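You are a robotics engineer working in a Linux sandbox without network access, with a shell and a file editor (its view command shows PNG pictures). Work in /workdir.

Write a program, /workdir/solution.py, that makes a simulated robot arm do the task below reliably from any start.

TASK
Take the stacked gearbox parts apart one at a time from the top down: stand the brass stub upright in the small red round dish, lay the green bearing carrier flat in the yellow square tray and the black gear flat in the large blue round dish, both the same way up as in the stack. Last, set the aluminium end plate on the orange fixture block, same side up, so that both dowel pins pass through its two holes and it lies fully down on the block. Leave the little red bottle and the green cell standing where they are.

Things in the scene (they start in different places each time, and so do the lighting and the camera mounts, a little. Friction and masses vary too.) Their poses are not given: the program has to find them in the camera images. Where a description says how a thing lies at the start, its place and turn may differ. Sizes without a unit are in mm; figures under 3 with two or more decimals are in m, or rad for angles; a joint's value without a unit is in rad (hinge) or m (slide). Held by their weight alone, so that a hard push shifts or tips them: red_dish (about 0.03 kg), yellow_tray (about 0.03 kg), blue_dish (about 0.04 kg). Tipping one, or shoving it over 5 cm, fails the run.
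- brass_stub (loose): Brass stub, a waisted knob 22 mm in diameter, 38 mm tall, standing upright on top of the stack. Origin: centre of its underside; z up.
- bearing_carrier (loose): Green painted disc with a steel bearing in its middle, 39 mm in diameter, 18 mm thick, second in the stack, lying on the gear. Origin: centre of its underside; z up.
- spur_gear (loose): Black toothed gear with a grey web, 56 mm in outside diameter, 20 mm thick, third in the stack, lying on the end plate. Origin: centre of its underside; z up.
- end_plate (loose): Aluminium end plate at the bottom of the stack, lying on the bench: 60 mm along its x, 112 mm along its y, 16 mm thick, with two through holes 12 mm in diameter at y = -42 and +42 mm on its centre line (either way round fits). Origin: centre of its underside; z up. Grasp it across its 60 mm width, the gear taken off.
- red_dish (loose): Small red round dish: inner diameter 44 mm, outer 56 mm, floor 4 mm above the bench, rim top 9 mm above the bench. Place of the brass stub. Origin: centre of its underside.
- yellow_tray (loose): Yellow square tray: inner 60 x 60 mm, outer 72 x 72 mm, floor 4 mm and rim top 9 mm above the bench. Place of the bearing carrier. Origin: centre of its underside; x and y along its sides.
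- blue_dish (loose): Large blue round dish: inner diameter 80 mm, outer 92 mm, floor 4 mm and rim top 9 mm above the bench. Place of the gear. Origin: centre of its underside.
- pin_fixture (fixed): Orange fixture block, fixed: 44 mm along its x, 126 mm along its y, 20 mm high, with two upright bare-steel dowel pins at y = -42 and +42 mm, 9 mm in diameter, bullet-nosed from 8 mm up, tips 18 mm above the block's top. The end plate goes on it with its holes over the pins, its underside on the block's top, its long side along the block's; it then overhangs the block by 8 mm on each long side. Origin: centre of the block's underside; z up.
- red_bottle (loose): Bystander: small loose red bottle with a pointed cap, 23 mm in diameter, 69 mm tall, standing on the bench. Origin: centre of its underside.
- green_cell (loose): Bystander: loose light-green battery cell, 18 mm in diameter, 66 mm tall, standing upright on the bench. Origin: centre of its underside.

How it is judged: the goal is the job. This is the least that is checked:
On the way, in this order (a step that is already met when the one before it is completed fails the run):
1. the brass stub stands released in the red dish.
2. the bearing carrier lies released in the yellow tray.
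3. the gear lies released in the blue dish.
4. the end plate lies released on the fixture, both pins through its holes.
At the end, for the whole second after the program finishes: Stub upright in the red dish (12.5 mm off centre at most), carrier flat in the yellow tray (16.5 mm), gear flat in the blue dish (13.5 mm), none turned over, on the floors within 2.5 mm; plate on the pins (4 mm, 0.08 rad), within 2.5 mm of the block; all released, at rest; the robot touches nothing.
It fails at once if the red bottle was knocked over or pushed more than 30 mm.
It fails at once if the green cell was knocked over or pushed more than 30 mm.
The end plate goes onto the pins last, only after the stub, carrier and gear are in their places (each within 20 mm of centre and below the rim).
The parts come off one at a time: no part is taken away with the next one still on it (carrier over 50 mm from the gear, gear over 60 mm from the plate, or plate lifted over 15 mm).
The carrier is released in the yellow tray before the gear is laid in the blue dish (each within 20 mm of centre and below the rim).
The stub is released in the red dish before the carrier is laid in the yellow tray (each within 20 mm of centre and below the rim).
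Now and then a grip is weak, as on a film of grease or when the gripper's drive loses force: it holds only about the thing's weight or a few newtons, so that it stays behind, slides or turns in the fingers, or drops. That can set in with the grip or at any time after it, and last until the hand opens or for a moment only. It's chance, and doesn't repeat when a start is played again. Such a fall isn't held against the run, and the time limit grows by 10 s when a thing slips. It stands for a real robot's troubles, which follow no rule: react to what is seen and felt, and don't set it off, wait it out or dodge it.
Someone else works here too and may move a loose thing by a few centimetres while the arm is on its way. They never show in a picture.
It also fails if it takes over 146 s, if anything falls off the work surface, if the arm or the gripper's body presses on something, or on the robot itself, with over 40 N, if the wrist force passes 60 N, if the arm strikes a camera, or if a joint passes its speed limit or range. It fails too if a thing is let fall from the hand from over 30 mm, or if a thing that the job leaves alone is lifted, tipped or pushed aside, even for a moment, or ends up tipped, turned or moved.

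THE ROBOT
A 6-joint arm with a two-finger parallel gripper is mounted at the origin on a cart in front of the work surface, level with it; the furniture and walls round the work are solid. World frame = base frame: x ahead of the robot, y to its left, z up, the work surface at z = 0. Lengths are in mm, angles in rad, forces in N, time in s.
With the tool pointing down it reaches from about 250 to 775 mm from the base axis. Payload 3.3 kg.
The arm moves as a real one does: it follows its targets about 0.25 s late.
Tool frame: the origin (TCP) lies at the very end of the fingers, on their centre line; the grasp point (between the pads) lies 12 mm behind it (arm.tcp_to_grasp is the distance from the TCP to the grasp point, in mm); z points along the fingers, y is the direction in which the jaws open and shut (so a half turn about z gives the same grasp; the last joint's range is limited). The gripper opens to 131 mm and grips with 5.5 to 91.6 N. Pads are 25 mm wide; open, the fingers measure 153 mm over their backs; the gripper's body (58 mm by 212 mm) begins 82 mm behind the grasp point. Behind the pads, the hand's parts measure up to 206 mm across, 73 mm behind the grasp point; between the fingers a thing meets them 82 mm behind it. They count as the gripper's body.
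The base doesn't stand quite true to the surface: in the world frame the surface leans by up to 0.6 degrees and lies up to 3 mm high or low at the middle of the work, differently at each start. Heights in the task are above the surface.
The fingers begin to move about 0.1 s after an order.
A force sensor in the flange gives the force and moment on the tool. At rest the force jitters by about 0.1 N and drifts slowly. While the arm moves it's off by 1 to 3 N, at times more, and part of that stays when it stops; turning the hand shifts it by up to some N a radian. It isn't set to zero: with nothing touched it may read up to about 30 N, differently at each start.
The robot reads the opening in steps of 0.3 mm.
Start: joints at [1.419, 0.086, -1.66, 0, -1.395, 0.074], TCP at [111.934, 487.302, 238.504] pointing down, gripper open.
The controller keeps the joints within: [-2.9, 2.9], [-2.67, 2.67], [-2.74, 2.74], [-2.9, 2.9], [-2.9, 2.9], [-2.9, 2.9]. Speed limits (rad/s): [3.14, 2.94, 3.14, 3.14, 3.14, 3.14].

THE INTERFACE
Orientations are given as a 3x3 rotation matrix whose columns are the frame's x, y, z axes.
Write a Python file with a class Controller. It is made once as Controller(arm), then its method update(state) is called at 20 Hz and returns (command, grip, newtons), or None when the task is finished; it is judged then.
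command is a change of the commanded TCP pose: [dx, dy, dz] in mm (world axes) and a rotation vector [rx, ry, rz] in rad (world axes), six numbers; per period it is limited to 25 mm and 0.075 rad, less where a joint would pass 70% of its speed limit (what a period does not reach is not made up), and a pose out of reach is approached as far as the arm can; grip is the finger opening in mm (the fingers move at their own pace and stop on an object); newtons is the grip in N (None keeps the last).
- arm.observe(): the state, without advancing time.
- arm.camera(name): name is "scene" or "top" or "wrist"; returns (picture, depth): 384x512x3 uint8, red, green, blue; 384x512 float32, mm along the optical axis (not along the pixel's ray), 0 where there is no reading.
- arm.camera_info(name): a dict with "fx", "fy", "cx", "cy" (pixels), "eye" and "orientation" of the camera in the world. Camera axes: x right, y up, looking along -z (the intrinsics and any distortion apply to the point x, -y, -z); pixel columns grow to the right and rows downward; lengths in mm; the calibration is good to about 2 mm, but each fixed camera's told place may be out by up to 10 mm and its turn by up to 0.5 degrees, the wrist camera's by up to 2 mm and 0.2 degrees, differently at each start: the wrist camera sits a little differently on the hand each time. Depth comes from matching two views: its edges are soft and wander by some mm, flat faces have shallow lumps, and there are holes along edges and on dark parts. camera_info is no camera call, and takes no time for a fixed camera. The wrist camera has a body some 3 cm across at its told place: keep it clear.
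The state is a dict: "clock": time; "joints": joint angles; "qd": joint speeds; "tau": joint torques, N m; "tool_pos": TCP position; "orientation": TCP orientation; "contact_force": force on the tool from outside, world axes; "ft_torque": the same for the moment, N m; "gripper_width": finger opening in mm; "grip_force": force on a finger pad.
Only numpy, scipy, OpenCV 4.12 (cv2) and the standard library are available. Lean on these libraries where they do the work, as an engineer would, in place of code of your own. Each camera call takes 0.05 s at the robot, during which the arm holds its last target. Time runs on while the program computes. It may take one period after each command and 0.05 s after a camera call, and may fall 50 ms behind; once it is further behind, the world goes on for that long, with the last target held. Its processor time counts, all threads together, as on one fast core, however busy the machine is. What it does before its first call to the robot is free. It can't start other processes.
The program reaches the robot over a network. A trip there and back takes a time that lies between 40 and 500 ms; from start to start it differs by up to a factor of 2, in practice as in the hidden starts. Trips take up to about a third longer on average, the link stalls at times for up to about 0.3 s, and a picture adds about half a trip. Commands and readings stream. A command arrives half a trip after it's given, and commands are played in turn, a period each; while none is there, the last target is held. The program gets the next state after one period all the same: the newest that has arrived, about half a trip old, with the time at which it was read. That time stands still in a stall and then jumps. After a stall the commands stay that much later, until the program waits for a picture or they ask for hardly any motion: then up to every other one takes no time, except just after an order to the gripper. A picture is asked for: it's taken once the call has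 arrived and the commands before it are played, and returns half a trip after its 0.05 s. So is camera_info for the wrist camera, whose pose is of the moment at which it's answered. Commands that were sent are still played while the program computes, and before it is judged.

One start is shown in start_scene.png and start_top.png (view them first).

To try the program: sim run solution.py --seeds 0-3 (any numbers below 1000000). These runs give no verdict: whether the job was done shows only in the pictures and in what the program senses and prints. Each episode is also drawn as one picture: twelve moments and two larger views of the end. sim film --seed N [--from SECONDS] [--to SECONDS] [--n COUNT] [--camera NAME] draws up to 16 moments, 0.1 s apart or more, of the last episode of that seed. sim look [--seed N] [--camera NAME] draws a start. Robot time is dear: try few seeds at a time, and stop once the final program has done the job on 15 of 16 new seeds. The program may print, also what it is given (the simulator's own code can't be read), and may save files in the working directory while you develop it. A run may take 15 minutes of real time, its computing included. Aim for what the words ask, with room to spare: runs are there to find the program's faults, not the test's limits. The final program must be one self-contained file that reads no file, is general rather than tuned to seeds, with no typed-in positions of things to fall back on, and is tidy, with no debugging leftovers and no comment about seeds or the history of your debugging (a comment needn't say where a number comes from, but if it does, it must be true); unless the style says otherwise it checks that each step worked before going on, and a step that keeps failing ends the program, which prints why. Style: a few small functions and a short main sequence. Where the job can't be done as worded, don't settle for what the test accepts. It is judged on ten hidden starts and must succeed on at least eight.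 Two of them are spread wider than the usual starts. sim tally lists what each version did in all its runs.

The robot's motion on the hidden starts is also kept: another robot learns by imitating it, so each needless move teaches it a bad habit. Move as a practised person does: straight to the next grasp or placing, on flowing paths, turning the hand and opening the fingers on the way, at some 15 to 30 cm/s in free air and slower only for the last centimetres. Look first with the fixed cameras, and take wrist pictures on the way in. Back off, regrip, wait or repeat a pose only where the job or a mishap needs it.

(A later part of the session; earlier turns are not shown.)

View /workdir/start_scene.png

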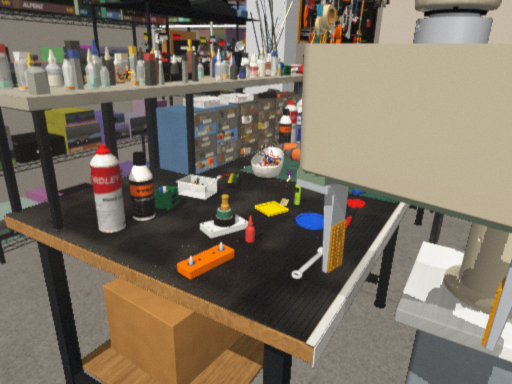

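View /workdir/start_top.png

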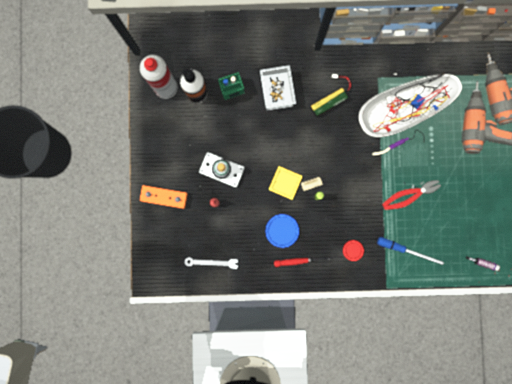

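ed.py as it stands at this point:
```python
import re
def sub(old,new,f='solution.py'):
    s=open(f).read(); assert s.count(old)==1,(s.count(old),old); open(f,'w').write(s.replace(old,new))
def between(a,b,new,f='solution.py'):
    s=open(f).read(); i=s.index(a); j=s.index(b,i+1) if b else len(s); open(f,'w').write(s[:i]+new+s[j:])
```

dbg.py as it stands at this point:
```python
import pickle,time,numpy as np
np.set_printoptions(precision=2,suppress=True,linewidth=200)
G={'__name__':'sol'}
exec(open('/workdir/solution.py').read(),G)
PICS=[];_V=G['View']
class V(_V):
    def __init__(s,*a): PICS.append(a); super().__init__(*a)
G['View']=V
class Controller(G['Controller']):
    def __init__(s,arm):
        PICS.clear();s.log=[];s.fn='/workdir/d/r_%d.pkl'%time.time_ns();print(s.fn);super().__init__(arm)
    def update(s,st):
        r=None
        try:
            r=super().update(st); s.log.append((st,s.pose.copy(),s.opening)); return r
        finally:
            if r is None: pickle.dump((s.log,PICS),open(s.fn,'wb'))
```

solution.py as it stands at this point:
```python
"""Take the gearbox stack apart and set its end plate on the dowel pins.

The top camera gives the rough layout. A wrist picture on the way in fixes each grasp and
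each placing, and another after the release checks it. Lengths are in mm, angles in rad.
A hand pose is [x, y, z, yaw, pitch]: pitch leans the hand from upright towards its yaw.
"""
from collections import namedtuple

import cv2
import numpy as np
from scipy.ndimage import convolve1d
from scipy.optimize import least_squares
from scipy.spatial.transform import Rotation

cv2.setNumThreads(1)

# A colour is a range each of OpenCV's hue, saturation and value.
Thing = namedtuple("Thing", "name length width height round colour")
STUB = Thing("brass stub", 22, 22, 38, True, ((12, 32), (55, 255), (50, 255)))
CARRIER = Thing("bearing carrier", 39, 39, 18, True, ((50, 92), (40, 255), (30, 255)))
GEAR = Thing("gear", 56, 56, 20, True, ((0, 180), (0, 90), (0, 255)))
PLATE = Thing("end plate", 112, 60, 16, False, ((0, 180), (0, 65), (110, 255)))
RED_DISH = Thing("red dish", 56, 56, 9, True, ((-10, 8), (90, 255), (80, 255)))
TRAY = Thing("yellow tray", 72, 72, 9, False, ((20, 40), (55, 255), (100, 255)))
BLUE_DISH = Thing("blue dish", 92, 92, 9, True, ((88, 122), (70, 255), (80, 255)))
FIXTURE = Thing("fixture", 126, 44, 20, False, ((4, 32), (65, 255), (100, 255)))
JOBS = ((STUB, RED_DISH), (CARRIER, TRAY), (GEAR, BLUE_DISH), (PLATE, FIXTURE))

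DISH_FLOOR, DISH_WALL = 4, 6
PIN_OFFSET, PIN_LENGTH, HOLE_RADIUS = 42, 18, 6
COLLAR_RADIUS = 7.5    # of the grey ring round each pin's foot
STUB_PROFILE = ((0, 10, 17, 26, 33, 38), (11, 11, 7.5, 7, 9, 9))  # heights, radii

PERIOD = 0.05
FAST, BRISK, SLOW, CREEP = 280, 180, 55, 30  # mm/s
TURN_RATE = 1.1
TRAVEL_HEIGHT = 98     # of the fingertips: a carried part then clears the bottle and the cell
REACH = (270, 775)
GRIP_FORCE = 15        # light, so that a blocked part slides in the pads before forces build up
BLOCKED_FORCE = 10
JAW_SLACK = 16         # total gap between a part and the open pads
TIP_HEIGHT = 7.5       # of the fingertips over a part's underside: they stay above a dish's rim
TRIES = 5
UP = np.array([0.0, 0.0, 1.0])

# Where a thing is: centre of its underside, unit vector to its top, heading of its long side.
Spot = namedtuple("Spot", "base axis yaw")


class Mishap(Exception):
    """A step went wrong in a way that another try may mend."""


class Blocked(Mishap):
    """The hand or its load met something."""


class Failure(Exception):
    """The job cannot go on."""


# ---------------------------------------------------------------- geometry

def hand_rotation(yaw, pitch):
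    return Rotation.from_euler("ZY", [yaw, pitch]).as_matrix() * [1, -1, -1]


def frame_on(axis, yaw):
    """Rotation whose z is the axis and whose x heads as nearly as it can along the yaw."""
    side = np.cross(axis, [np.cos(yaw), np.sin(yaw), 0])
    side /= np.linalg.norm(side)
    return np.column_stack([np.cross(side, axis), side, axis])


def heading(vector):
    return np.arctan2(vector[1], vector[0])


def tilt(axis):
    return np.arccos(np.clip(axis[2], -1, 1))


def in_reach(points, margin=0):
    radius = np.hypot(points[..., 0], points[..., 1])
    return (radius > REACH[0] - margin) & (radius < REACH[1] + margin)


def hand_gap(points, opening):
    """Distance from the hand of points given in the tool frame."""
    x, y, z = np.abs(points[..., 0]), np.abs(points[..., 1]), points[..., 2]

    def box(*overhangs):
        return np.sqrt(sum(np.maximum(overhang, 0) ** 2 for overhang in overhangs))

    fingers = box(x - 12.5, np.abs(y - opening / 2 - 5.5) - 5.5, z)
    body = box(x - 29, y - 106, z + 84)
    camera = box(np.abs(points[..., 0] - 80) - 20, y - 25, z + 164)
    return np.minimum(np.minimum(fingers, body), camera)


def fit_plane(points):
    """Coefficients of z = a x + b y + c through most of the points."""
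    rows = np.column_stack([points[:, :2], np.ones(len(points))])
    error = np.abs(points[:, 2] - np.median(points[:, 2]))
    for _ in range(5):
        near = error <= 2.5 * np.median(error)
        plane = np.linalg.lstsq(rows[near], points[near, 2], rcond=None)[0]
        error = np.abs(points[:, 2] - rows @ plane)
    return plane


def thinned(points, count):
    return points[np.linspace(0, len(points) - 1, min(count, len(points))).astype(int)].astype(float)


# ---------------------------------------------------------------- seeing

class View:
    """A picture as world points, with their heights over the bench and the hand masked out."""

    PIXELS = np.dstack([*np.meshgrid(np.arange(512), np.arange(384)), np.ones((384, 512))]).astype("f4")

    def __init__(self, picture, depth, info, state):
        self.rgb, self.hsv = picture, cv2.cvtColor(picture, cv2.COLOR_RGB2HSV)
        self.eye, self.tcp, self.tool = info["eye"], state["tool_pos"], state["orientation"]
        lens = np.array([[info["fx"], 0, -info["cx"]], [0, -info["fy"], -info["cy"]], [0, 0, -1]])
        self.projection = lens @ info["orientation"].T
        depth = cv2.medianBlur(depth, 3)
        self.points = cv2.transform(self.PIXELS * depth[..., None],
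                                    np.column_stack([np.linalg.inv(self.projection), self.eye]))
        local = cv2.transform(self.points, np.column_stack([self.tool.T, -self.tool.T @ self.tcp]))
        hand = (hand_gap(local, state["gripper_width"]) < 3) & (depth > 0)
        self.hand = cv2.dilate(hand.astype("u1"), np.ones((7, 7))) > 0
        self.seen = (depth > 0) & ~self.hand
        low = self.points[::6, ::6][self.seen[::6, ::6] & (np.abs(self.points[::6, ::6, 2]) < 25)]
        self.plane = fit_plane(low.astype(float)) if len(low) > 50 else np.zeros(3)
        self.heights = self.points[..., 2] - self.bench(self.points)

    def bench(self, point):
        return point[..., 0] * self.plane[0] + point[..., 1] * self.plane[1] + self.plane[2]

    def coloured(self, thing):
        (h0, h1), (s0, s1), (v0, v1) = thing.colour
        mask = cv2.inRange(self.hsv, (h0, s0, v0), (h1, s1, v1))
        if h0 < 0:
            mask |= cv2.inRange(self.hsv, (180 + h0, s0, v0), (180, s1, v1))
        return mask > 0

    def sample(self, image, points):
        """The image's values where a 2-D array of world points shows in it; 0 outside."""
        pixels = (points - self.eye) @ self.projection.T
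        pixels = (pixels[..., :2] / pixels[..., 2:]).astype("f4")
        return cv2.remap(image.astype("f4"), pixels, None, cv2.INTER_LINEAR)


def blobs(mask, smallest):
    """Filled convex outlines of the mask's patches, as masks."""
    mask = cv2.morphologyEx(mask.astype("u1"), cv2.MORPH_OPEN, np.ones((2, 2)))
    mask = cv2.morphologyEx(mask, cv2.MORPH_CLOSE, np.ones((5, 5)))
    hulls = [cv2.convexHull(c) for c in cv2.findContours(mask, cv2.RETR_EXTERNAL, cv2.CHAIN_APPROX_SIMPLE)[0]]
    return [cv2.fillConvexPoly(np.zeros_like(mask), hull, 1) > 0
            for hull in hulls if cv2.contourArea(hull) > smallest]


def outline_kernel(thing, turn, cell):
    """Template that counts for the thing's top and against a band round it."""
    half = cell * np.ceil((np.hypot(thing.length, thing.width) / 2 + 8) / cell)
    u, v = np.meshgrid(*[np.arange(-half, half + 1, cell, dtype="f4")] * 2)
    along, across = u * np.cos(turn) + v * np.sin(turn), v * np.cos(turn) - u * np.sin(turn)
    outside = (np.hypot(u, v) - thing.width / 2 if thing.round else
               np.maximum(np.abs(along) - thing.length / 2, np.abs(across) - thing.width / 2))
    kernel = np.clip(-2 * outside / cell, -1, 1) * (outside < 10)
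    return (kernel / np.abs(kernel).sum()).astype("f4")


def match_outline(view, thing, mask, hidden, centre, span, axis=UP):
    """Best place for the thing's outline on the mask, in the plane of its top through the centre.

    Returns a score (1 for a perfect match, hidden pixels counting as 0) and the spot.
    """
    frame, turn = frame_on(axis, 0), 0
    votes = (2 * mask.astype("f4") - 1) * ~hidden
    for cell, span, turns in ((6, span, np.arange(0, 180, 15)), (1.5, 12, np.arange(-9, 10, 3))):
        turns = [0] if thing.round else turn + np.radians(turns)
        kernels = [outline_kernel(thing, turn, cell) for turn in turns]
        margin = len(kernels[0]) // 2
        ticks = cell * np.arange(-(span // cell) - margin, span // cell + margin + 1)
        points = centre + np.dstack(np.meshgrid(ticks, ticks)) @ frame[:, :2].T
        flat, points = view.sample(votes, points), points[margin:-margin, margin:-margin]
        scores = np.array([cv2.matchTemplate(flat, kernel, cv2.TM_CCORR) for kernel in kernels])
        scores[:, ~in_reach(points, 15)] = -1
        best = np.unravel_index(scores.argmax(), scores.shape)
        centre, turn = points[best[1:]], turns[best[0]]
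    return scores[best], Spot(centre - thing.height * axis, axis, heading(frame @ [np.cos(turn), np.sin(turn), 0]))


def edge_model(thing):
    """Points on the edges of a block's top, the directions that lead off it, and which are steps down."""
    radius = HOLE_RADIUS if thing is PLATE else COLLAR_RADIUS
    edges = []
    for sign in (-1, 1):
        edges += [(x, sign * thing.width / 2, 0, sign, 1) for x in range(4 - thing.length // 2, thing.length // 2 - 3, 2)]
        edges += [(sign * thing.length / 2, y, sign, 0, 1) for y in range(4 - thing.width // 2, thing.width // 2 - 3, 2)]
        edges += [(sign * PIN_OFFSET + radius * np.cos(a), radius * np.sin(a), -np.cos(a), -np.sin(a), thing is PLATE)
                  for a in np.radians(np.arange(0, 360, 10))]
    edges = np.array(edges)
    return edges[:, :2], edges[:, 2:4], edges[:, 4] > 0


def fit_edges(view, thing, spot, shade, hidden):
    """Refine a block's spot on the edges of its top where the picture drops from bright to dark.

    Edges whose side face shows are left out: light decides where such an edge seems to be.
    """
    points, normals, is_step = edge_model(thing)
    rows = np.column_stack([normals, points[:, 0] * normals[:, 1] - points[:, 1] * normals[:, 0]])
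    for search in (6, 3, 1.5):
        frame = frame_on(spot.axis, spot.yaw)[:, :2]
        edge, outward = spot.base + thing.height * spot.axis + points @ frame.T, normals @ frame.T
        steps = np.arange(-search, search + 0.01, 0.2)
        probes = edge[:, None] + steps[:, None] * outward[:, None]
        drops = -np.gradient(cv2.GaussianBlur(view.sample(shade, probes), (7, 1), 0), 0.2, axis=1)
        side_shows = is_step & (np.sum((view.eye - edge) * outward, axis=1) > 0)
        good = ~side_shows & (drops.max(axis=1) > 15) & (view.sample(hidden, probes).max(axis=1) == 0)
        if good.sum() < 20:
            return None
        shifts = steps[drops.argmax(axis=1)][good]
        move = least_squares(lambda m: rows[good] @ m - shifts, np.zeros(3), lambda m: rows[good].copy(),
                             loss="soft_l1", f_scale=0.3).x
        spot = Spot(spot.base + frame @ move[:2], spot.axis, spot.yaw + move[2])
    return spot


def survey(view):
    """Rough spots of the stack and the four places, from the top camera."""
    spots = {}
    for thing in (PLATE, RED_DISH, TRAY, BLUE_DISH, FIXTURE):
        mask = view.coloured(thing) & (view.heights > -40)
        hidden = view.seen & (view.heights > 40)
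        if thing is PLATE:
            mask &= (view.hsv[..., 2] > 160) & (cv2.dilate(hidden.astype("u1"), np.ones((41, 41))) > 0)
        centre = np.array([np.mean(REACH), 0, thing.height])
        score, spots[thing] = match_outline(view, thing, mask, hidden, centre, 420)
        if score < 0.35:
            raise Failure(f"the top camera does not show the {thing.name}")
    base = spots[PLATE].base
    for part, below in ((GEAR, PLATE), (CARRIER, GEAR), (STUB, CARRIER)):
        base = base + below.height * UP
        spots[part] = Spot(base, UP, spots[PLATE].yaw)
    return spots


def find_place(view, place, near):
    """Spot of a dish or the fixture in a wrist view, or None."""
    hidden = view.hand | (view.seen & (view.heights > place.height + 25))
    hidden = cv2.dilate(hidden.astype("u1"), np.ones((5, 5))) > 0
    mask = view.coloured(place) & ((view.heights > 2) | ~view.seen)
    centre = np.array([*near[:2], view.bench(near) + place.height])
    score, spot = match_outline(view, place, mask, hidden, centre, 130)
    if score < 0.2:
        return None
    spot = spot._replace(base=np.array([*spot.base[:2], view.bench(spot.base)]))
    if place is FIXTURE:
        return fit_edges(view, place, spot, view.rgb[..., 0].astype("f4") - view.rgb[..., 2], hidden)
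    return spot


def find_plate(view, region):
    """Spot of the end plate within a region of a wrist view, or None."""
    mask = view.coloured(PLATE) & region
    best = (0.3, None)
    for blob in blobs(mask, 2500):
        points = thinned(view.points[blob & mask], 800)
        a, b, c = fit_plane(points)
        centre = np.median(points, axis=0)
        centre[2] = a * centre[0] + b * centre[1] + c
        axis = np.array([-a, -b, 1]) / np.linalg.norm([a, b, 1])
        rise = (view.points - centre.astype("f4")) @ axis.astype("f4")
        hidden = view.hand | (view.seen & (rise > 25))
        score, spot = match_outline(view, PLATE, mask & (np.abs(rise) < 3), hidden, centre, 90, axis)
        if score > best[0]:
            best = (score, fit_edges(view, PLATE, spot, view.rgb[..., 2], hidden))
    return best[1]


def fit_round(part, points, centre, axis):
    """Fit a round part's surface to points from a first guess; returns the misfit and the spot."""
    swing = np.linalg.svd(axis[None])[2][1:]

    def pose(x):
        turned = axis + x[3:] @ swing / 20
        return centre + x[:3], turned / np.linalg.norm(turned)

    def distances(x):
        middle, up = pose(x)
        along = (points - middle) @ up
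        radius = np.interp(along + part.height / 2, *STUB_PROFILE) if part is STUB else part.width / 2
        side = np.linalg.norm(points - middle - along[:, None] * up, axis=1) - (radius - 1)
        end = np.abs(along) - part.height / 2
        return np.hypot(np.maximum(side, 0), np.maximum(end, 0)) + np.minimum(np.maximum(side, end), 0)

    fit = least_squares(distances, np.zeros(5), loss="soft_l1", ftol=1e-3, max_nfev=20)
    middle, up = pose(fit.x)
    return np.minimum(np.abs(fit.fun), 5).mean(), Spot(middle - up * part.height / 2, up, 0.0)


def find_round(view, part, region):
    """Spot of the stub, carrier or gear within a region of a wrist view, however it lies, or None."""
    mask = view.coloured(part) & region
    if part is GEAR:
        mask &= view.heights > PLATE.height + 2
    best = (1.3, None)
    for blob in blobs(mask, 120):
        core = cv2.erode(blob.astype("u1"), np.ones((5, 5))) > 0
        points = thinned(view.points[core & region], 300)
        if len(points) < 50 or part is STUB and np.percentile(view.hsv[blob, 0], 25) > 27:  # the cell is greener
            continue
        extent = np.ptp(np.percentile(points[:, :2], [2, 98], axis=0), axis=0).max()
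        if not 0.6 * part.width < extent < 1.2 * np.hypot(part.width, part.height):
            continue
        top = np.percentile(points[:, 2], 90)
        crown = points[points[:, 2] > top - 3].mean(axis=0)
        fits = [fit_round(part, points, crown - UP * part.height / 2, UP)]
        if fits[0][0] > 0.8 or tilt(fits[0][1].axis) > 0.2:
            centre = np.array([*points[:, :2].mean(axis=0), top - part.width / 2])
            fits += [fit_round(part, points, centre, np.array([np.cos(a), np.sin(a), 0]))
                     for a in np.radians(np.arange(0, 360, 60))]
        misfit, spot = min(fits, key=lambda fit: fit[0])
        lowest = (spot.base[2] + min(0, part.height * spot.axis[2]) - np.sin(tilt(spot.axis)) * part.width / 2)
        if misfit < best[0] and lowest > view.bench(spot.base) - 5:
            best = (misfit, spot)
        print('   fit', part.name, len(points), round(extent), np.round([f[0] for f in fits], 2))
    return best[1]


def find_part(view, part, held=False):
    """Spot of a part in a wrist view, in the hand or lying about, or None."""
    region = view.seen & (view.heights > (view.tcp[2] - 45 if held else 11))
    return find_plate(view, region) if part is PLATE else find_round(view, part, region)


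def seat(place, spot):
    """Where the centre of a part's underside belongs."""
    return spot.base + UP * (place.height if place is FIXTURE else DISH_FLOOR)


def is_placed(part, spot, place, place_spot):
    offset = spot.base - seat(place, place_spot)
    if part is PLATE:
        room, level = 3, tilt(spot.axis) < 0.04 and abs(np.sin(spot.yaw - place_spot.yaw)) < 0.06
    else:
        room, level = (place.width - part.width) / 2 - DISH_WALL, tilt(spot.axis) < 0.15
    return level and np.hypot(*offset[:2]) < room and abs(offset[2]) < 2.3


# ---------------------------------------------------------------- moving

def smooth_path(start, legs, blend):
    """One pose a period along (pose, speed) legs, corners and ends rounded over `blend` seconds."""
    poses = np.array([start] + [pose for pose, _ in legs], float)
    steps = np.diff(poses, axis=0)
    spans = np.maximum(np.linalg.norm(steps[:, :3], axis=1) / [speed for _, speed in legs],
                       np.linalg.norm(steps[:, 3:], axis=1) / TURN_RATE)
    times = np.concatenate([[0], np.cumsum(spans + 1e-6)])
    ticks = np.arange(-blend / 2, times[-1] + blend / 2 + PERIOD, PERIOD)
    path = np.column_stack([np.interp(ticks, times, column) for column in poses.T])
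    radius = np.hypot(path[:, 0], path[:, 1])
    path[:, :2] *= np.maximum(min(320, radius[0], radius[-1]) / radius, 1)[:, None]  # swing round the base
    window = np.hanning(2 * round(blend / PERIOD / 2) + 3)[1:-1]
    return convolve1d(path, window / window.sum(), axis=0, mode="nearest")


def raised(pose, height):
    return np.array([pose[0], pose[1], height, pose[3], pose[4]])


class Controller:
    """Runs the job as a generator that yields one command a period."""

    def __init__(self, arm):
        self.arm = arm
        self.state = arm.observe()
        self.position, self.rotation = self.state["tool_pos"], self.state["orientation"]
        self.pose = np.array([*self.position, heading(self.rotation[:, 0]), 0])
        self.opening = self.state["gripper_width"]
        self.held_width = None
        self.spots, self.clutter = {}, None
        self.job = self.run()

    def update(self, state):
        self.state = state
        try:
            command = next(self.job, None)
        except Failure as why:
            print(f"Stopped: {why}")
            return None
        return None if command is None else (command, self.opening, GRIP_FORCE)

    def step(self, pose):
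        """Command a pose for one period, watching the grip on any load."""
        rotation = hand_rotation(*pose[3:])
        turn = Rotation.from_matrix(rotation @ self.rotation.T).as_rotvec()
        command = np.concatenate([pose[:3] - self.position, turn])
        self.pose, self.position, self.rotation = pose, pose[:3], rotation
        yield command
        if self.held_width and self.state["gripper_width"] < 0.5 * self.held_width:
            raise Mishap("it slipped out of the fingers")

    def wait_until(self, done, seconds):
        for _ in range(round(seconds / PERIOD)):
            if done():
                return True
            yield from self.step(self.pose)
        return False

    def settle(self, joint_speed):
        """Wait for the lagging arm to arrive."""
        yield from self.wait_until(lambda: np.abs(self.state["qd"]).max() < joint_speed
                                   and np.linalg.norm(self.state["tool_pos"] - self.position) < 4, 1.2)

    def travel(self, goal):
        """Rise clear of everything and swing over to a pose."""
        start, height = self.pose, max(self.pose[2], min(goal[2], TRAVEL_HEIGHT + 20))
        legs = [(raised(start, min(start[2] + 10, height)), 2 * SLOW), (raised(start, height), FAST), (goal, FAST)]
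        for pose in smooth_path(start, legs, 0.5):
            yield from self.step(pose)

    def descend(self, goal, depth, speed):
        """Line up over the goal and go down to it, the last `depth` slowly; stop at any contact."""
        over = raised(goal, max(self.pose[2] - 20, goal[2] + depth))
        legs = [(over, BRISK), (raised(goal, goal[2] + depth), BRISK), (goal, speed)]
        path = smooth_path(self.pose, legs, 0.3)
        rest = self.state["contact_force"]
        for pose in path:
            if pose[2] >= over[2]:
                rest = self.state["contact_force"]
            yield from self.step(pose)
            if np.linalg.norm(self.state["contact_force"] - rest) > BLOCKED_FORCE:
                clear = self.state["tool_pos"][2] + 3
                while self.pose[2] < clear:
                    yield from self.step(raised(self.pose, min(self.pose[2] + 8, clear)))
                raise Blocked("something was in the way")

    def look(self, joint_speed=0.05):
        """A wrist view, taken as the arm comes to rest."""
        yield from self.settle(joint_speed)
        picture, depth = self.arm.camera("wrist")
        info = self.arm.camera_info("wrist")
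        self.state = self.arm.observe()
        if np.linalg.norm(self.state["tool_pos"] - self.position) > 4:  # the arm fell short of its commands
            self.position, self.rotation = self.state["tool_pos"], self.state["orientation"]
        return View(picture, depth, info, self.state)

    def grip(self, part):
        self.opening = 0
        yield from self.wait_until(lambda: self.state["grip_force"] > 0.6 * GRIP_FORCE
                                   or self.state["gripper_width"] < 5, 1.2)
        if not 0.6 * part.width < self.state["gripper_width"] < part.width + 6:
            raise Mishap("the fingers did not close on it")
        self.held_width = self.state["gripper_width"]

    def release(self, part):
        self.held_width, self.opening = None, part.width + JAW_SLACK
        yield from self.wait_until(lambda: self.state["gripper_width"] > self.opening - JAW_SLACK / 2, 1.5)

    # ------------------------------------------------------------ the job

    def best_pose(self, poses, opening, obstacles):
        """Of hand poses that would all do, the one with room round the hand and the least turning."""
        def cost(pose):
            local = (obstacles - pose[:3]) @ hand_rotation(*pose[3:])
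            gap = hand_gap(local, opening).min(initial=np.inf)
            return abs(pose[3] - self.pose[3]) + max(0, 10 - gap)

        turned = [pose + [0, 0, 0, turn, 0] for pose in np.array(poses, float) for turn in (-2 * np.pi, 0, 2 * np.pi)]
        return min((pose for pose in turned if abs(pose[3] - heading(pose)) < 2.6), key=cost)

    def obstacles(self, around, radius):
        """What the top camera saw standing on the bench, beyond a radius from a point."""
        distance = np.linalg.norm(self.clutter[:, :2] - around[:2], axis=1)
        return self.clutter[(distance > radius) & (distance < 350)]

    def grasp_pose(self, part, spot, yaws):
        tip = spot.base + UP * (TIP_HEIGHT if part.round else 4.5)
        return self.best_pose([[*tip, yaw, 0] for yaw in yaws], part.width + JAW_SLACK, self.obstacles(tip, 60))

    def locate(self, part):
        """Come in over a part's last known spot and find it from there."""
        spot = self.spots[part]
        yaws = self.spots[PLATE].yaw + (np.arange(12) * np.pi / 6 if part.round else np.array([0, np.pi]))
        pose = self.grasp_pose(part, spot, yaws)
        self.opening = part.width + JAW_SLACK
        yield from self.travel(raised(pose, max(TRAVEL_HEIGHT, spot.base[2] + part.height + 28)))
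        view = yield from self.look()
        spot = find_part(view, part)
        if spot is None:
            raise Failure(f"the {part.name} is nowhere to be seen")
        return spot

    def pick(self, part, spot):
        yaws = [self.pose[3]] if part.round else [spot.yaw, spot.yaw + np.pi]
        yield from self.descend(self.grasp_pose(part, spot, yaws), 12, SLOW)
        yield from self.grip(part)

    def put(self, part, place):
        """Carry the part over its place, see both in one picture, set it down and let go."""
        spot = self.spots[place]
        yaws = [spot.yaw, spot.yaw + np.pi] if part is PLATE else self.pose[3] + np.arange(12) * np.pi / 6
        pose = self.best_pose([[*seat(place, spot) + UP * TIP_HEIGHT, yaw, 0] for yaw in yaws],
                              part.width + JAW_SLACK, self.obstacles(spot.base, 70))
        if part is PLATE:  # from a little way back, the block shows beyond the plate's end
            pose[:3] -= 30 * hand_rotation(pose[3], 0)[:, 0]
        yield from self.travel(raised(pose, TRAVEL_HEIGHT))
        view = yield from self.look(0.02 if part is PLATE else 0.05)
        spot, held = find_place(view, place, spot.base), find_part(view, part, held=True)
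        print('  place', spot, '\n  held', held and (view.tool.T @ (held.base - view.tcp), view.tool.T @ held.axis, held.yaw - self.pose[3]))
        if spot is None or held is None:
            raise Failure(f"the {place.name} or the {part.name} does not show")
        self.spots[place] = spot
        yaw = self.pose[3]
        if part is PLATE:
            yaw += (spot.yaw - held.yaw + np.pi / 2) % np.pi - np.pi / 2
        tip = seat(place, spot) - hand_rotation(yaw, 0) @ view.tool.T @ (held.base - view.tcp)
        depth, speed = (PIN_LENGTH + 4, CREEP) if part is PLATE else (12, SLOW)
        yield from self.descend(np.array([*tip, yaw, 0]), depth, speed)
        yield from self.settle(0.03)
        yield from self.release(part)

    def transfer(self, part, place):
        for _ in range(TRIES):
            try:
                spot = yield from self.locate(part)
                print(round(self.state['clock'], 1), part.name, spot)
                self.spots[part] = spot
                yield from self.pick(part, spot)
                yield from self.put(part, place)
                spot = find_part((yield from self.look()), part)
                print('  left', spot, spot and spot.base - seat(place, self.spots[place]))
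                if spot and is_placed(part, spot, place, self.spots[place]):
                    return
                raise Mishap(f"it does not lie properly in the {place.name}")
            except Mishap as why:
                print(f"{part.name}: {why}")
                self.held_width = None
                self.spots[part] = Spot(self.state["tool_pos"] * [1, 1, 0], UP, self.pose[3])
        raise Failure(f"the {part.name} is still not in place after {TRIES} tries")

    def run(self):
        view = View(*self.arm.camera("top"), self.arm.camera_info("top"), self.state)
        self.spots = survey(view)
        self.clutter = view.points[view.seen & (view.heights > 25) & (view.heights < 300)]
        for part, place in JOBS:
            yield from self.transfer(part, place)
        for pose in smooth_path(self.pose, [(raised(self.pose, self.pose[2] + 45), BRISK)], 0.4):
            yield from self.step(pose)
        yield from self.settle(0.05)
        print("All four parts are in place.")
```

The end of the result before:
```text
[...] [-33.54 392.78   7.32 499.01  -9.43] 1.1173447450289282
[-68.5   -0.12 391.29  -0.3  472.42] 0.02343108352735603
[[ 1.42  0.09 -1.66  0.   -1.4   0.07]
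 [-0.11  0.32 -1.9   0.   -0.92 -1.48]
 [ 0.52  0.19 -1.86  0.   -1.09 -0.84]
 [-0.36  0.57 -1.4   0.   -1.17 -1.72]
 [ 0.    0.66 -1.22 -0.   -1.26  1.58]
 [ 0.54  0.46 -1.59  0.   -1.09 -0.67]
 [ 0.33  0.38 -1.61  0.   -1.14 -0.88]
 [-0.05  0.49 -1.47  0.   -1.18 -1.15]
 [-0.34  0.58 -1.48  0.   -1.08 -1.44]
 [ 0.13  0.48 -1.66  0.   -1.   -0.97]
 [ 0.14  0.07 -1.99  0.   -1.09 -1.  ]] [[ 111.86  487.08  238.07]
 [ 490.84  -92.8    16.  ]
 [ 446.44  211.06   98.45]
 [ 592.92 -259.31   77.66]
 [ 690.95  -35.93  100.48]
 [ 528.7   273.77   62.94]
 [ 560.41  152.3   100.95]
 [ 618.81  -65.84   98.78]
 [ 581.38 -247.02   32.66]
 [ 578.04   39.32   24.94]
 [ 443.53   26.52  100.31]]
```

```bash
cd /workdir; python3 - <<'E'
from ed import *
between('PERIOD = 0.05','# Where a thing is','''PAD_DEPTH, PAD_HALF_WIDTH = 11.5, 12.5  # from the grasp point to the pads' ends and sides
HAND_LENGTH = 370      # from the fingertips to the wrist's centre
REACH = (270, 775)
UP = np.array([0.0, 0.0, 1.0])

PERIOD = 0.05
FAST, BRISK, SLOW, CREEP = 280, 170, 55, 30  # mm/s
TURN_RATE = 1.1
TRAVEL_HEIGHT = 98     # of the fingertips: a carried part then clears the bottle and the cell
TIP_HEIGHT = 7.5       # of the fingertips over a part's underside: they stay above a dish's rim
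JAW_SLACK = 16         # total gap between a part and the open pads
GRIP_FORCE = 15        # light, so that a blocked part slides in the pads before forces build up
BLOCKED_FORCE = 10
MAX_LEAN = 1.0
LEVEL = 0.12           # a part tilted less than this is grasped as if level
SEARCH = ((0, 0), (0, -220), (0, 220), (-150, 0), (150, 0))  # view points round a lost part's last spot
TRIES = 6

''')
sub('''def in_reach(points, margin=0):''','''def lowest_point(part, spot):
    rim = np.sin(tilt(spot.axis)) * part.length / 2
    return spot.base[2] + min(0, part.height * spot.axis[2]) - rim


def in_reach(points, margin=0):''')
sub('''def hand_gap(''','''def arm_allows(pose):
    """Whether a pose keeps the arm clear of its joint limits and of a straightened wrist."""
    lean = -hand_rotation(*pose[3:])[:2, 2]
    wrist = pose[:2] + HAND_LENGTH * lean
    radius = np.linalg.norm(wrist)
    if abs(pose[4]) < 0.3:
        return abs(pose[3] - heading(wrist)) < 2.6
    return abs(pose[3] - heading(wrist)) < 1.9 and 300 < radius < 800 and lean @ wrist / radius > -0.35


def hand_gap(''')
sub("box(x - 12.5, np.abs","box(x - PAD_HALF_WIDTH, np.abs")
sub('''    def sample(self''','''    def standing(self):
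        """Points of whatever stands on the bench, without the smeared depth along edges."""
        steep = cv2.morphologyEx(self.heights.astype("f4"), cv2.MORPH_GRADIENT, np.ones((3, 3))) > 5
        return self.points[::2, ::2][(self.seen & ~steep & (self.heights > 3))[::2, ::2]]

    def sample(self''')
between('def blobs','def outline_kernel','''def blobs(mask, smallest, bridge=5):
    """Filled convex outlines of the mask's patches, those less than `bridge` pixels apart joined."""
    mask = cv2.morphologyEx(mask.astype("u1"), cv2.MORPH_OPEN, np.ones((2, 2)))
    count, labels = cv2.connectedComponents(cv2.dilate(mask, np.ones((bridge, bridge))))
    pixels = cv2.findNonZero(mask)
    for label in range(1, count):
        hull = cv2.convexHull(pixels[labels[pixels[:, 0, 1], pixels[:, 0, 0]] == label])
        if cv2.contourArea(hull) > smallest:
            yield cv2.fillConvexPoly(np.zeros_like(mask), hull, 1) > 0


''')
sub("(view.heights > place.height + 25))","(view.heights > place.height + (25 if place is FIXTURE else 5)))")
sub('''    mask = view.coloured(PLATE) & region
''','''    mask = view.coloured(PLATE) & region
''')
between('def find_round','def seat','''def find_round(view, part, mask):
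    """Spot of the stub, carrier or gear among the patches of a mask, however it lies, or None."""
    found = []
    for blob in blobs(mask, 120, 21 if part is CARRIER else 5):
        core = cv2.erode(blob.astype("u1"), np.ones((5, 5))) > 0
        points = thinned(view.points[core & view.seen & (view.heights > 11)], 300)
        if len(points) < 50 or part is STUB and np.percentile(view.hsv[blob, 0], 25) > 27:  # the cell is greener
            continue
        middle, top = points.mean(axis=0), np.percentile(points[:, 2], 90)
        extent = 2 * np.percentile(np.linalg.norm(points[:, :2] - middle[:2], axis=1), 95)
        if not (0.62 * part.width < extent < 1.2 * np.hypot(part.width, part.height) and in_reach(middle, 15)):
            continue
        crown = points[points[:, 2] > top - 3].mean(axis=0)
        fits = [fit_round(part, points, crown - UP * part.height / 2, UP)]
        if fits[0][0] > 0.75 or tilt(fits[0][1].axis) > 0.2:
            centre = np.array([*middle[:2], top - part.width / 2])
            fits += [fit_round(part, points, centre, np.array([np.cos(a), np.sin(a), 0]))
                     for a in np.radians(np.arange(0, 360, 60))]
        misfit, spot = min(fits, key=lambda fit: fit[0])
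        print('   fit', part.name, len(points), round(extent), np.round([f[0] for f in fits], 2))
        if misfit < 1.1 and lowest_point(part, spot) > view.bench(spot.base) - 5:
            found.append((misfit + np.hypot(*(spot.base - view.tcp)[:2]) / 300, spot))
    return min(found, key=lambda fit: fit[0])[1] if found else None


def find_part(view, part):
    """Spot of a part that lies in a wrist view, or None."""
    region = view.seen & (view.heights > (PLATE.height + 2 if part is GEAR else 11))
    return find_plate(view, region) if part is PLATE else find_round(view, part, region & view.coloured(part))


def find_load(view, part):
    """Spot of the held part in the tool frame, or None."""
    x, y, z = cv2.split(view.local)
    region = view.seen & (np.abs(x) < 80) & (np.abs(y) < part.width / 2 + 8) & (np.abs(z + 15) < 40)
    spot = find_plate(view, region) if part is PLATE else find_round(view, part, region)
    return spot and in_tool_frame(spot, view.tcp, view.tool)


def in_tool_frame(spot, tcp, rotation):
    return Spot((spot.base - tcp) @ rotation, spot.axis @ rotation, spot.yaw - heading(rotation[:, 0]))


''')
sub("        local = cv2.transform","        self.local = cv2.transform")
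sub('hand_gap(local, state["gripper_width"])','hand_gap(self.local, state["gripper_width"])')
between('# ---------------------------------------------------------------- moving',None,'''# ---------------------------------------------------------------- planning

def grasp_options(part, spot):
    """Hand poses that would hold a part, each with a cost.

    On a toppled part the hand leans towards its top, so that leaning back stands it up.
    """
    axis = spot.axis if tilt(spot.axis) > LEVEL else UP
    if part is PLATE:
        yaws = [spot.yaw, spot.yaw + np.pi]
    else:
        yaws = (spot.yaw if axis is UP else heading(axis)) + np.radians(np.arange(0, 360, 15))
    for yaw in yaws:
        ahead, across, upward = axis @ hand_rotation(yaw, 0) * [1, 1, -1]
        if part.round and abs(across) > 0.3:
            continue
        lean = np.arctan2(ahead, upward)
        for pitch in {np.clip(lean, -most, most) for most in (0, 0.62, 0.79, 0.95)}:
            skew = abs(lean - pitch)
            if skew < MAX_LEAN:  # high enough on the part for the pads to clear the dish's rim
                along = (TIP_HEIGHT if part.round else 4.5) + PAD_DEPTH * np.cos(skew) + PAD_HALF_WIDTH * np.sin(skew)
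            else:
                along = min(part.height / 2, 12)
            tip = spot.base + along * axis + PAD_DEPTH * hand_rotation(yaw, pitch)[:, 2]
            tip[2] = max(tip[2], lowest_point(part, spot._replace(axis=axis)) + 3.5 + PAD_HALF_WIDTH * abs(np.sin(pitch)))
            cost = 2 * skew ** 2 + pitch ** 2 + 5 * abs(across) + 2 * (skew > MAX_LEAN)
            yield np.array([*tip, yaw, pitch]), cost
            yield np.array([*tip + 3 * UP, yaw, pitch]), cost + 1


def upright_pitch(part, load):
    """The hand's pitch at which its load is upright; a slight tilt does not count."""
    pitch = np.arctan2(-load.axis[0], -load.axis[2])
    return pitch if abs(pitch) * part.length / 2 > 1.6 else 0.0


def placing_options(part, load, place, spot, yaw):
    """Hand poses that would seat the load in its place, each with a cost."""
    pitch = upright_pitch(part, load)
    turns = np.radians(np.arange(0, 360, 30 if part.round else 180))
    for yaw in (yaw if part.round else spot.yaw - load.yaw) + turns:
        yield np.array([*seat(place, spot) - hand_rotation(yaw, pitch) @ load.base, yaw, pitch]), 0


def sideways_options(part, load, spot):
    """Hand poses that would lay the load on its side where it was, within reach of a leaning grasp."""
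    upright = upright_pitch(part, load)
    pitch = np.clip(upright - np.copysign(np.pi / 2, upright), -MAX_LEAN, MAX_LEAN)
    centre = spot.base + spot.axis * part.height / 2
    centre[2] = lowest_point(part, spot) + part.width / 2 + 1
    for yaw in np.radians(np.arange(0, 360, 20)):
        rotation = hand_rotation(yaw, pitch)
        top_heading = heading(rotation @ load.axis)
        if any(arm_allows([*centre, top_heading + turn * np.pi, 0.9 * (-1) ** turn]) for turn in (-1, 0, 1)):
            yield np.array([*centre - rotation @ (load.base + load.axis * part.height / 2), yaw, pitch]), 0


def choose_pose(options, yaw, opening, obstacles):
    """The cheapest option, counting the turn from a yaw and how the hand would crowd obstacles.

    Obstacles are rows of x, y, z and the room wanted round that point.
    """
    turned = [(pose + [0, 0, 0, turn, 0], cost + abs(pose[3] + turn - yaw))
              for pose, cost in options for turn in 2 * np.pi * np.arange(-2, 2) if abs(pose[3] + turn) < 4]
    best, least = None, np.inf
    for pose, cost in sorted(turned, key=lambda option: option[1]):
        if cost < least and arm_allows(pose):
            way_down = obstacles[:, :3] - pose[:3] - np.array([0, 25, 50])[:, None, None] * UP
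            gaps = hand_gap(way_down @ hand_rotation(*pose[3:]), opening).min(axis=0)
            cost += 2 * np.log1p(np.maximum(obstacles[:, 3] - gaps, 0).sum())
            best, least = (pose, cost) if cost < least else (best, least)
    if best is None:
        raise Failure("the arm cannot reach a pose that it needs")
    return best


def smooth_path(start, legs, blend):
    """One pose a period along (pose, speed) legs, corners and ends rounded over `blend` seconds."""
    poses = np.array([start] + [pose for pose, _ in legs], float)
    steps = np.diff(poses, axis=0)
    spans = np.maximum(np.linalg.norm(steps[:, :3], axis=1) / [speed for _, speed in legs],
                       np.hypot(steps[:, 3], 2 * steps[:, 4]) / TURN_RATE)
    times = np.concatenate([[0], np.cumsum(spans + 1e-6)])
    ticks = np.arange(-blend / 2, times[-1] + blend / 2 + PERIOD, PERIOD)
    path = np.column_stack([np.interp(ticks, times, column) for column in poses.T])
    radius = np.hypot(path[:, 0], path[:, 1])
    path[:, :2] *= np.maximum(min(320, radius[0], radius[-1]) / radius, 1)[:, None]  # swing round the base
    window = np.hanning(2 * round(blend / PERIOD / 2) + 3)[1:-1]
    return convolve1d(path, window / window.sum(), axis=0, mode="nearest")


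def at_height(pose, height):
    return np.array([pose[0], pose[1], height, pose[3], pose[4]])


# ---------------------------------------------------------------- moving

class Hand:
    """The arm's motions, as generators that yield one command a period."""

    def __init__(self, arm):
        self.arm, self.state = arm, arm.observe()
        self.position, self.rotation = self.state["tool_pos"], self.state["orientation"]  # as last commanded
        self.pose = np.array([*self.position, heading(self.rotation[:, 0]), 0])
        self.opening, self.holding = self.state["gripper_width"], False

    def step(self, pose):
        """Command a pose for one period, watching the grip on any load."""
        rotation = hand_rotation(*pose[3:])
        turn = Rotation.from_matrix(rotation @ self.rotation.T).as_rotvec()
        command = np.concatenate([pose[:3] - self.position, turn])
        self.pose, self.position, self.rotation = pose, pose[:3], rotation
        yield command
        if self.holding and self.state["gripper_width"] < self.opening + 0.8:
            raise Mishap("it slipped out of the fingers")

    def follow(self, legs):
        for pose in smooth_path(self.pose, legs, 0.5):
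            yield from self.step(pose)

    def wait_until(self, done, seconds):
        for _ in range(round(seconds / PERIOD)):
            if done():
                return True
            yield from self.step(self.pose)
        return False

    def settle(self, joint_speed):
        """Wait for the lagging arm to arrive; if it stops short, make up the rest."""
        def arrived():
            return (np.abs(self.state["qd"]).max() < joint_speed
                    and np.linalg.norm(self.state["tool_pos"] - self.position) < 3 + 50 * joint_speed
                    and np.abs(self.state["orientation"] - self.rotation).max() < 0.01 + joint_speed / 4)

        for _ in range(3):
            if (yield from self.wait_until(arrived, 1.2)):
                return
            self.position, self.rotation = self.state["tool_pos"], self.state["orientation"]
        raise Failure("the arm does not get to where it is sent")

    def travel(self, goal):
        """Rise clear of everything and swing over to a pose."""
        start = self.pose
        height = max(start[2], min(goal[2], TRAVEL_HEIGHT + 30))
        yield from self.follow([(at_height(start, min(start[2] + 12, height)), 1.3 * SLOW),
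                                (at_height(start, height), FAST), (goal, FAST)])

    def descend(self, goal, depth, speed):
        """Line up over the goal and go down to it, the last `depth` slowly; stop at any contact."""
        if np.hypot(*(goal - self.pose)[:2]) > 45 or np.abs(goal - self.pose)[3:].max() > 0.3:
            yield from self.travel(at_height(goal, max(self.pose[2], TRAVEL_HEIGHT + 35 * abs(goal[4]))))
            yield from self.settle(0.1)
        over = at_height(goal, max(self.pose[2] - 20, goal[2] + depth))
        rest = self.state["contact_force"]
        legs = [(over, BRISK), (at_height(goal, goal[2] + depth), BRISK), (goal, speed)]
        for pose in [*smooth_path(self.pose, legs, 0.3), goal, goal]:
            yield from self.step(pose)
            if np.linalg.norm(self.state["contact_force"] - rest) > BLOCKED_FORCE:
                yield from self.back_off()
                raise Blocked("something was in the way")

    def back_off(self):
        """Take back downward commands that the arm has not yet followed."""
        height = self.state["tool_pos"][2] + 1
        while self.pose[2] < height:
            yield from self.step(at_height(self.pose, min(self.pose[2] + 15, height)))

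    def look(self, joint_speed=0.06):
        """A wrist view, taken as the arm comes to rest."""
        yield from self.settle(joint_speed)
        picture, depth = self.arm.camera("wrist")
        info = self.arm.camera_info("wrist")
        self.state = self.arm.observe()
        return View(picture, depth, info, self.state)

    def grip(self, width):
        """Close on a part, only just past its width: if it drops, the fingers do not shut above it."""
        self.opening = width - 4
        if not (yield from self.wait_until(lambda: self.state["grip_force"] > 3, 1.0)):
            raise Mishap("the fingers closed on nothing")
        self.holding = True

    def release(self, width):
        self.holding, self.opening = False, width + JAW_SLACK
        yield from self.back_off() if self.state["tool_pos"][2] > self.pose[2] + 4 else ()
        if not (yield from self.wait_until(lambda: self.state["gripper_width"] > width + JAW_SLACK / 2, 1.5)):
            raise Failure("the fingers do not open")


# ---------------------------------------------------------------- the job

class Controller:
    def __init__(self, arm):
        self.hand = Hand(arm)
        view = View(*arm.camera("top"), arm.camera_info("top"), self.hand.state)
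        self.clutter = view.points[view.seen & (view.heights > 25) & (view.heights < 300)]
        self.spots = {}
        self.job = self.run(view)

    def update(self, state):
        self.hand.state = state
        try:
            command = next(self.job, None)
        except Failure as why:
            print(f"Stopped: {why}.")
            return None
        return None if command is None else (command, self.hand.opening, GRIP_FORCE)

    def choose(self, options, part, spot, nearby=np.empty((0, 3))):
        """The best option at a spot, among nearby wrist-camera points and the top camera's rougher ones."""
        distance = np.linalg.norm(self.clutter[:, :2] - spot.base[:2], axis=1)
        stack_distance = np.linalg.norm(self.clutter[:, :2] - self.stack[:2], axis=1)
        far = self.clutter[(distance > 70) & (distance < 250) & (stack_distance > 50)]
        obstacles = np.vstack([np.insert(thinned(nearby, 2500), 3, 3, axis=1), np.insert(far, 3, 15, axis=1)])
        return choose_pose(options, self.hand.pose[3], part.width + JAW_SLACK, obstacles)

    def look_over(self, part, spot, height=0):
        """Come in over a spot; returns the view from there and where it shows the part."""
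        options = [(np.array([*spot.base, spot.yaw + turn, 0]), 0) for turn in (0, np.pi)]
        pose = choose_pose(options, self.hand.pose[3], 0, np.empty((0, 4)))
        yield from self.hand.travel(at_height(pose, max(height, TRAVEL_HEIGHT, spot.base[2] + part.height + 28)))
        view = yield from self.hand.look()
        return view, find_part(view, part)

    def search(self, part, last):
        for shift in SEARCH:
            base = last.base + [*shift, 0]
            base[0] = np.clip(base[0], REACH[0] + 80, REACH[1] - 150)
            base[1] = np.clip(base[1], -350, 350)
            _, spot = yield from self.look_over(part, last._replace(base=base), 230)
            if spot:
                return spot
        raise Failure(f"the {part.name} is nowhere to be seen")

    def locate(self, part):
        """Find a part from close above, starting at its last known spot, and see that it lies still."""
        self.hand.opening = part.width + JAW_SLACK
        last = self.spots[part]
        for _ in range(TRIES):
            view, spot = yield from self.look_over(part, last)
            if spot is None:
                spot = yield from self.search(part, last)
            elif np.hypot(*(spot.base - last.base)[:2]) < (3 if tilt(spot.axis) > 0.8 else 60):
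                return view, spot
            last = spot._replace(yaw=self.hand.pose[3])
        raise Failure(f"the {part.name} does not stay in sight")

    def pick(self, part, spot, view):
        """Grasp a part; returns how it should sit in the hand."""
        points = view.standing()
        local = (points - spot.base) @ np.linalg.svd(spot.axis[None])[2][::-1].T if part.round else \\
            (points - spot.base) @ frame_on(spot.axis, spot.yaw)
        own = (np.hypot(local[:, 0], local[:, 1]) < part.width / 2 + 4 if part.round else
               (np.abs(local[:, 0]) < part.length / 2 + 4) & (np.abs(local[:, 1]) < part.width / 2 + 4))
        own &= np.abs((points - spot.base) @ spot.axis - part.height / 2) < part.height / 2 + 4
        if part.round:
            spot = spot._replace(yaw=self.hand.pose[3])
        pose = self.choose(grasp_options(part, spot), part, spot, points[~own])
        print('  grasp', pose, self.hand.pose)
        yield from self.hand.descend(pose, 12, SLOW)
        yield from self.hand.settle(0.1)
        yield from self.hand.grip(2 * min(STUB_PROFILE[1]) if part is STUB and tilt(spot.axis) > LEVEL else part.width)
        return in_tool_frame(spot, pose[:3], hand_rotation(*pose[3:]))

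    def lay_on_side(self, part, load, spot, view):
        """Half of turning a part over: lay it down where it was, for a second grasp to stand it up."""
        points = view.standing()
        points = points[np.hypot(*(points - spot.base)[:, :2].T) > np.hypot(part.width / 2, part.height) + 4]
        pose = self.choose(sideways_options(part, load, spot), part, spot, points)
        print('  side', pose)
        yield from self.set_down(part, pose)
        rotation = hand_rotation(*pose[3:])
        self.spots[part] = Spot(pose[:3] + rotation @ load.base, rotation @ load.axis, pose[3])

    def set_down(self, part, pose):
        try:
            yield from self.hand.descend(pose, *((12, SLOW) if part.round else (PIN_LENGTH + 4, CREEP)))
        except Blocked:
            if self.hand.state["tool_pos"][2] > pose[2] + 6:
                raise
        yield from self.hand.settle(0.03)
        yield from self.hand.release(part.width)

    def put(self, part, load, place):
        """Carry the part over its place, see both in one picture, and set it down."""
        for attempt in range(3):
            spot = self.spots[place]
            pose = self.choose(placing_options(part, load, place, spot, self.hand.pose[3]), part, spot)
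            if part is PLATE:  # from a little way back, the block shows beyond the plate's end
                pose[:3] -= 30 * hand_rotation(pose[3], 0)[:, 0]
            height = TRAVEL_HEIGHT + 35 * abs(pose[4]) + 15 * attempt
            yield from self.hand.travel(np.array([*pose[:2], height, pose[3], 0]))
            view = yield from self.hand.look(0.06 if part.round else 0.02)
            spot, seen = find_place(view, place, spot.base), find_load(view, part)
            print('  place', spot, '\\n  held', seen, '\\n  exp', load)
            if spot is None:
                continue
            self.spots[place], load = spot, seen or load
            points = view.standing()
            points = points[(np.linalg.norm(points - view.tcp, axis=1) > 70)
                            & (np.hypot(*(points - spot.base)[:, :2].T) > place.length / 2 + 12)]
            pose = self.choose(placing_options(part, load, place, spot, self.hand.pose[3]), part, spot, points)
            try:
                return (yield from self.set_down(part, pose))
            except Blocked:
                print(f"The {part.name} met something on its way down.")
        raise Failure(f"the {part.name} cannot be set down on the {place.name}")

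    def shows_placed(self, view, part, spot, place):
        if spot and part.round and np.linalg.norm(spot.base - self.spots[place].base) < 80:
            self.spots[place] = find_place(view, place, self.spots[place].base) or self.spots[place]
        return spot is not None and is_placed(part, spot, place, self.spots[place])

    def transfer(self, part, place):
        """Bring a part from wherever it lies to its place and check that it is there."""
        view, spot = yield from self.locate(part)
        print(round(self.hand.state['clock'], 1), part.name, spot)
        if self.shows_placed(view, part, spot, place):
            return
        load = yield from self.pick(part, spot, view)
        if abs(upright_pitch(part, load)) > MAX_LEAN:
            yield from self.lay_on_side(part, load, spot, view)
            raise Mishap("it had to be laid on its side first")
        yield from self.put(part, load, place)
        view = yield from self.hand.look()
        spot = find_part(view, part)
        print('  left', spot, spot and spot.base - seat(place, self.spots[place]))
        if not self.shows_placed(view, part, spot, place):
            raise Mishap(f"it does not lie properly on the {place.name}")
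        self.spots[part] = spot._replace(yaw=self.hand.pose[3])

    def run(self, top_view):
        self.spots = survey(top_view)
        self.stack = self.spots[PLATE].base
        todo, mishaps = list(JOBS), Counter()
        while todo:
            part, place = todo[0]
            try:
                yield from self.transfer(part, place)
                todo.pop(0)
            except Mishap as why:
                print(f"The {part.name}: {why}.")
                mishaps[part] += 1
                here = self.hand.state["tool_pos"] * [1, 1, 0]
                yield from self.hand.release(part.width)
                if mishaps[part] == TRIES:
                    raise Failure(f"the {part.name} is still not in place after {TRIES} tries")
                self.spots[part] = Spot(here, UP, self.hand.pose[3])
                # A falling part may have struck one that was already placed.
                todo = [job for job in JOBS if job in todo or np.hypot(*(self.spots[job[0]].base - here)[:2]) < 70]
        yield from self.hand.follow([(at_height(self.hand.pose, self.hand.pose[2] + 45), BRISK)])
        yield from self.hand.settle(0.05)
        print("All four parts are in place.")
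''')
sub("import namedtuple","import Counter, namedtuple")
E
cat > dbg.py <<'E'
import pickle,time,numpy as np
np.set_printoptions(precision=2,suppress=True,linewidth=200)
G={'__name__':'sol'}
exec(open('/workdir/solution.py').read(),G)
PICS=[];_V=G['View']
class V(_V):
    def __init__(s,*a): PICS.append(a); super().__init__(*a)
G['View']=V
class Controller(G['Controller']):
    def __init__(s,arm):
        PICS.clear();s.log=[];s.fn='/workdir/d/r_%d.pkl'%time.time_ns();print(s.fn);super().__init__(arm)
    def update(s,st):
        r=None
        try:
            r=super().update(st); s.log.append((st,s.hand.pose.copy(),s.hand.opening)); return r
        finally:
            if r is None: pickle.dump((s.log,PICS),open(s.fn,'wb'))
E
cat > f.sh <<'E'
sed 's/Spot(base=array//g; s/axis=array//g; s/np.float64//g; s/\(\.[0-9]\{3\}\)[0-9]\{6,\}/\1/g'
E
cat > t2.py <<'E'
import pickle,glob,time,numpy as np
np.set_printoptions(precision=2,suppress=True,linewidth=200)
from solution import *
for f,seq in (('677985570','- S s S C C c C G g G P p P'),('588069273','- S s S C c')):
  log,P=pickle.load(open(glob.glob('d/r_*%s*'%f)[0],'rb'))
  for a,k in zip(P[1:],seq.split()[1:]):
    v=View(*a);part=dict(S=STUB,C=CARRIER,G=GEAR,P=PLATE)[k.upper()];t=time.process_time()
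    r=find_part(v,part) if k.isupper() else find_load(v,part);print(k,r,round(time.process_time()-t,3))
E
OMP_NUM_THREADS=1 python3 t2.py | sh f.sh
```

```text
   fit brass stub 300 20 [0.46]
S ([575.63,  38.83,  56.9 ]), ([0.01, 0.01, 1.  ]), yaw=0.0) 0.012
   fit brass stub 300 20 [0.33]
s ([0.13, 0.47, 8.97]), ([ 0.  ,  0.03, -1.  ]), yaw=(-1.361)) 0.01
   fit brass stub 300 20 [0.45]
S ([492.04, -92.48,   6.26]), ([0.02, 0.01, 1.  ]), yaw=0.0) 0.008
   fit bearing carrier 300 36 [0.3]
C ([574.96,  38.98,  39.74]), ([ 0., -0.,  1.]), yaw=0.0) 0.007
   fit bearing carrier 300 37 [0.32]
C ([570.09,  37.84,  40.12]), ([0., 0., 1.]), yaw=0.0) 0.008
   fit bearing carrier 300 36 [0.31]
c ([0.86, 1.52, 9.86]), ([ 0.01,  0.  , -1.  ]), yaw=(-1.360)) 0.01
   fit bearing carrier 300 36 [0.28]
C ([438.62, 212.36,   8.37]), ([0.01, 0.  , 1.  ]), yaw=0.0) 0.008
   fit gear 300 59 [0.54]
G ([575.09,  32.77,  19.51]), ([ 0.01, -0.  ,  1.  ]), yaw=0.0) 0.01
   fit gear 300 54 [0.47]
g ([0.84, 2.46, 9.8 ]), ([-0.  ,  0.01, -1.  ]), yaw=(-1.362)) 0.01
   fit gear 300 53 [0.35]
G ([ 591.51, -258.39,    5.78]), ([ 0.01, -0.01,  1.  ]), yaw=0.0) 0.013
P ([572.29,  34.64,   2.85]), ([ 0.  , -0.01,  1.  ]), yaw=(2.942)) 0.06
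p ([0.64, 1.38, 6.18]), ([ 0.  ,  0.01, -1.  ]), yaw=(3.144)) 0.06
P ([687.78, -75.41,  22.74]), ([-0., -0.,  1.]), yaw=(1.492)) 0.106
   fit brass stub 300 20 [0.54]
S ([528.1 , 273.13,  53.6 ]), ([0.  , 0.03, 1.  ]), yaw=0.0) 0.007
   fit brass stub 300 20 [0.36]
s ([-0.92, -0.05,  9.13]), ([ 0.03, -0.01, -1.  ]), yaw=(-1.205)) 0.009
   fit brass stub 300 21 [0.47]
S ([555.53,  34.87,   3.66]), ([0.02, 0.01, 1.  ]), yaw=0.0) 0.008
   fit bearing carrier 300 37 [0.34]
C ([525.5 , 272.27,  36.39]), ([0.02, 0.01, 1.  ]), yaw=0.0) 0.008
   fit bearing carrier 300 37 [0.34]
c ([-1.25, -0.98,  9.38]), ([ 0.01,  0.02, -1.  ]), yaw=(-1.205)) 0.009
```

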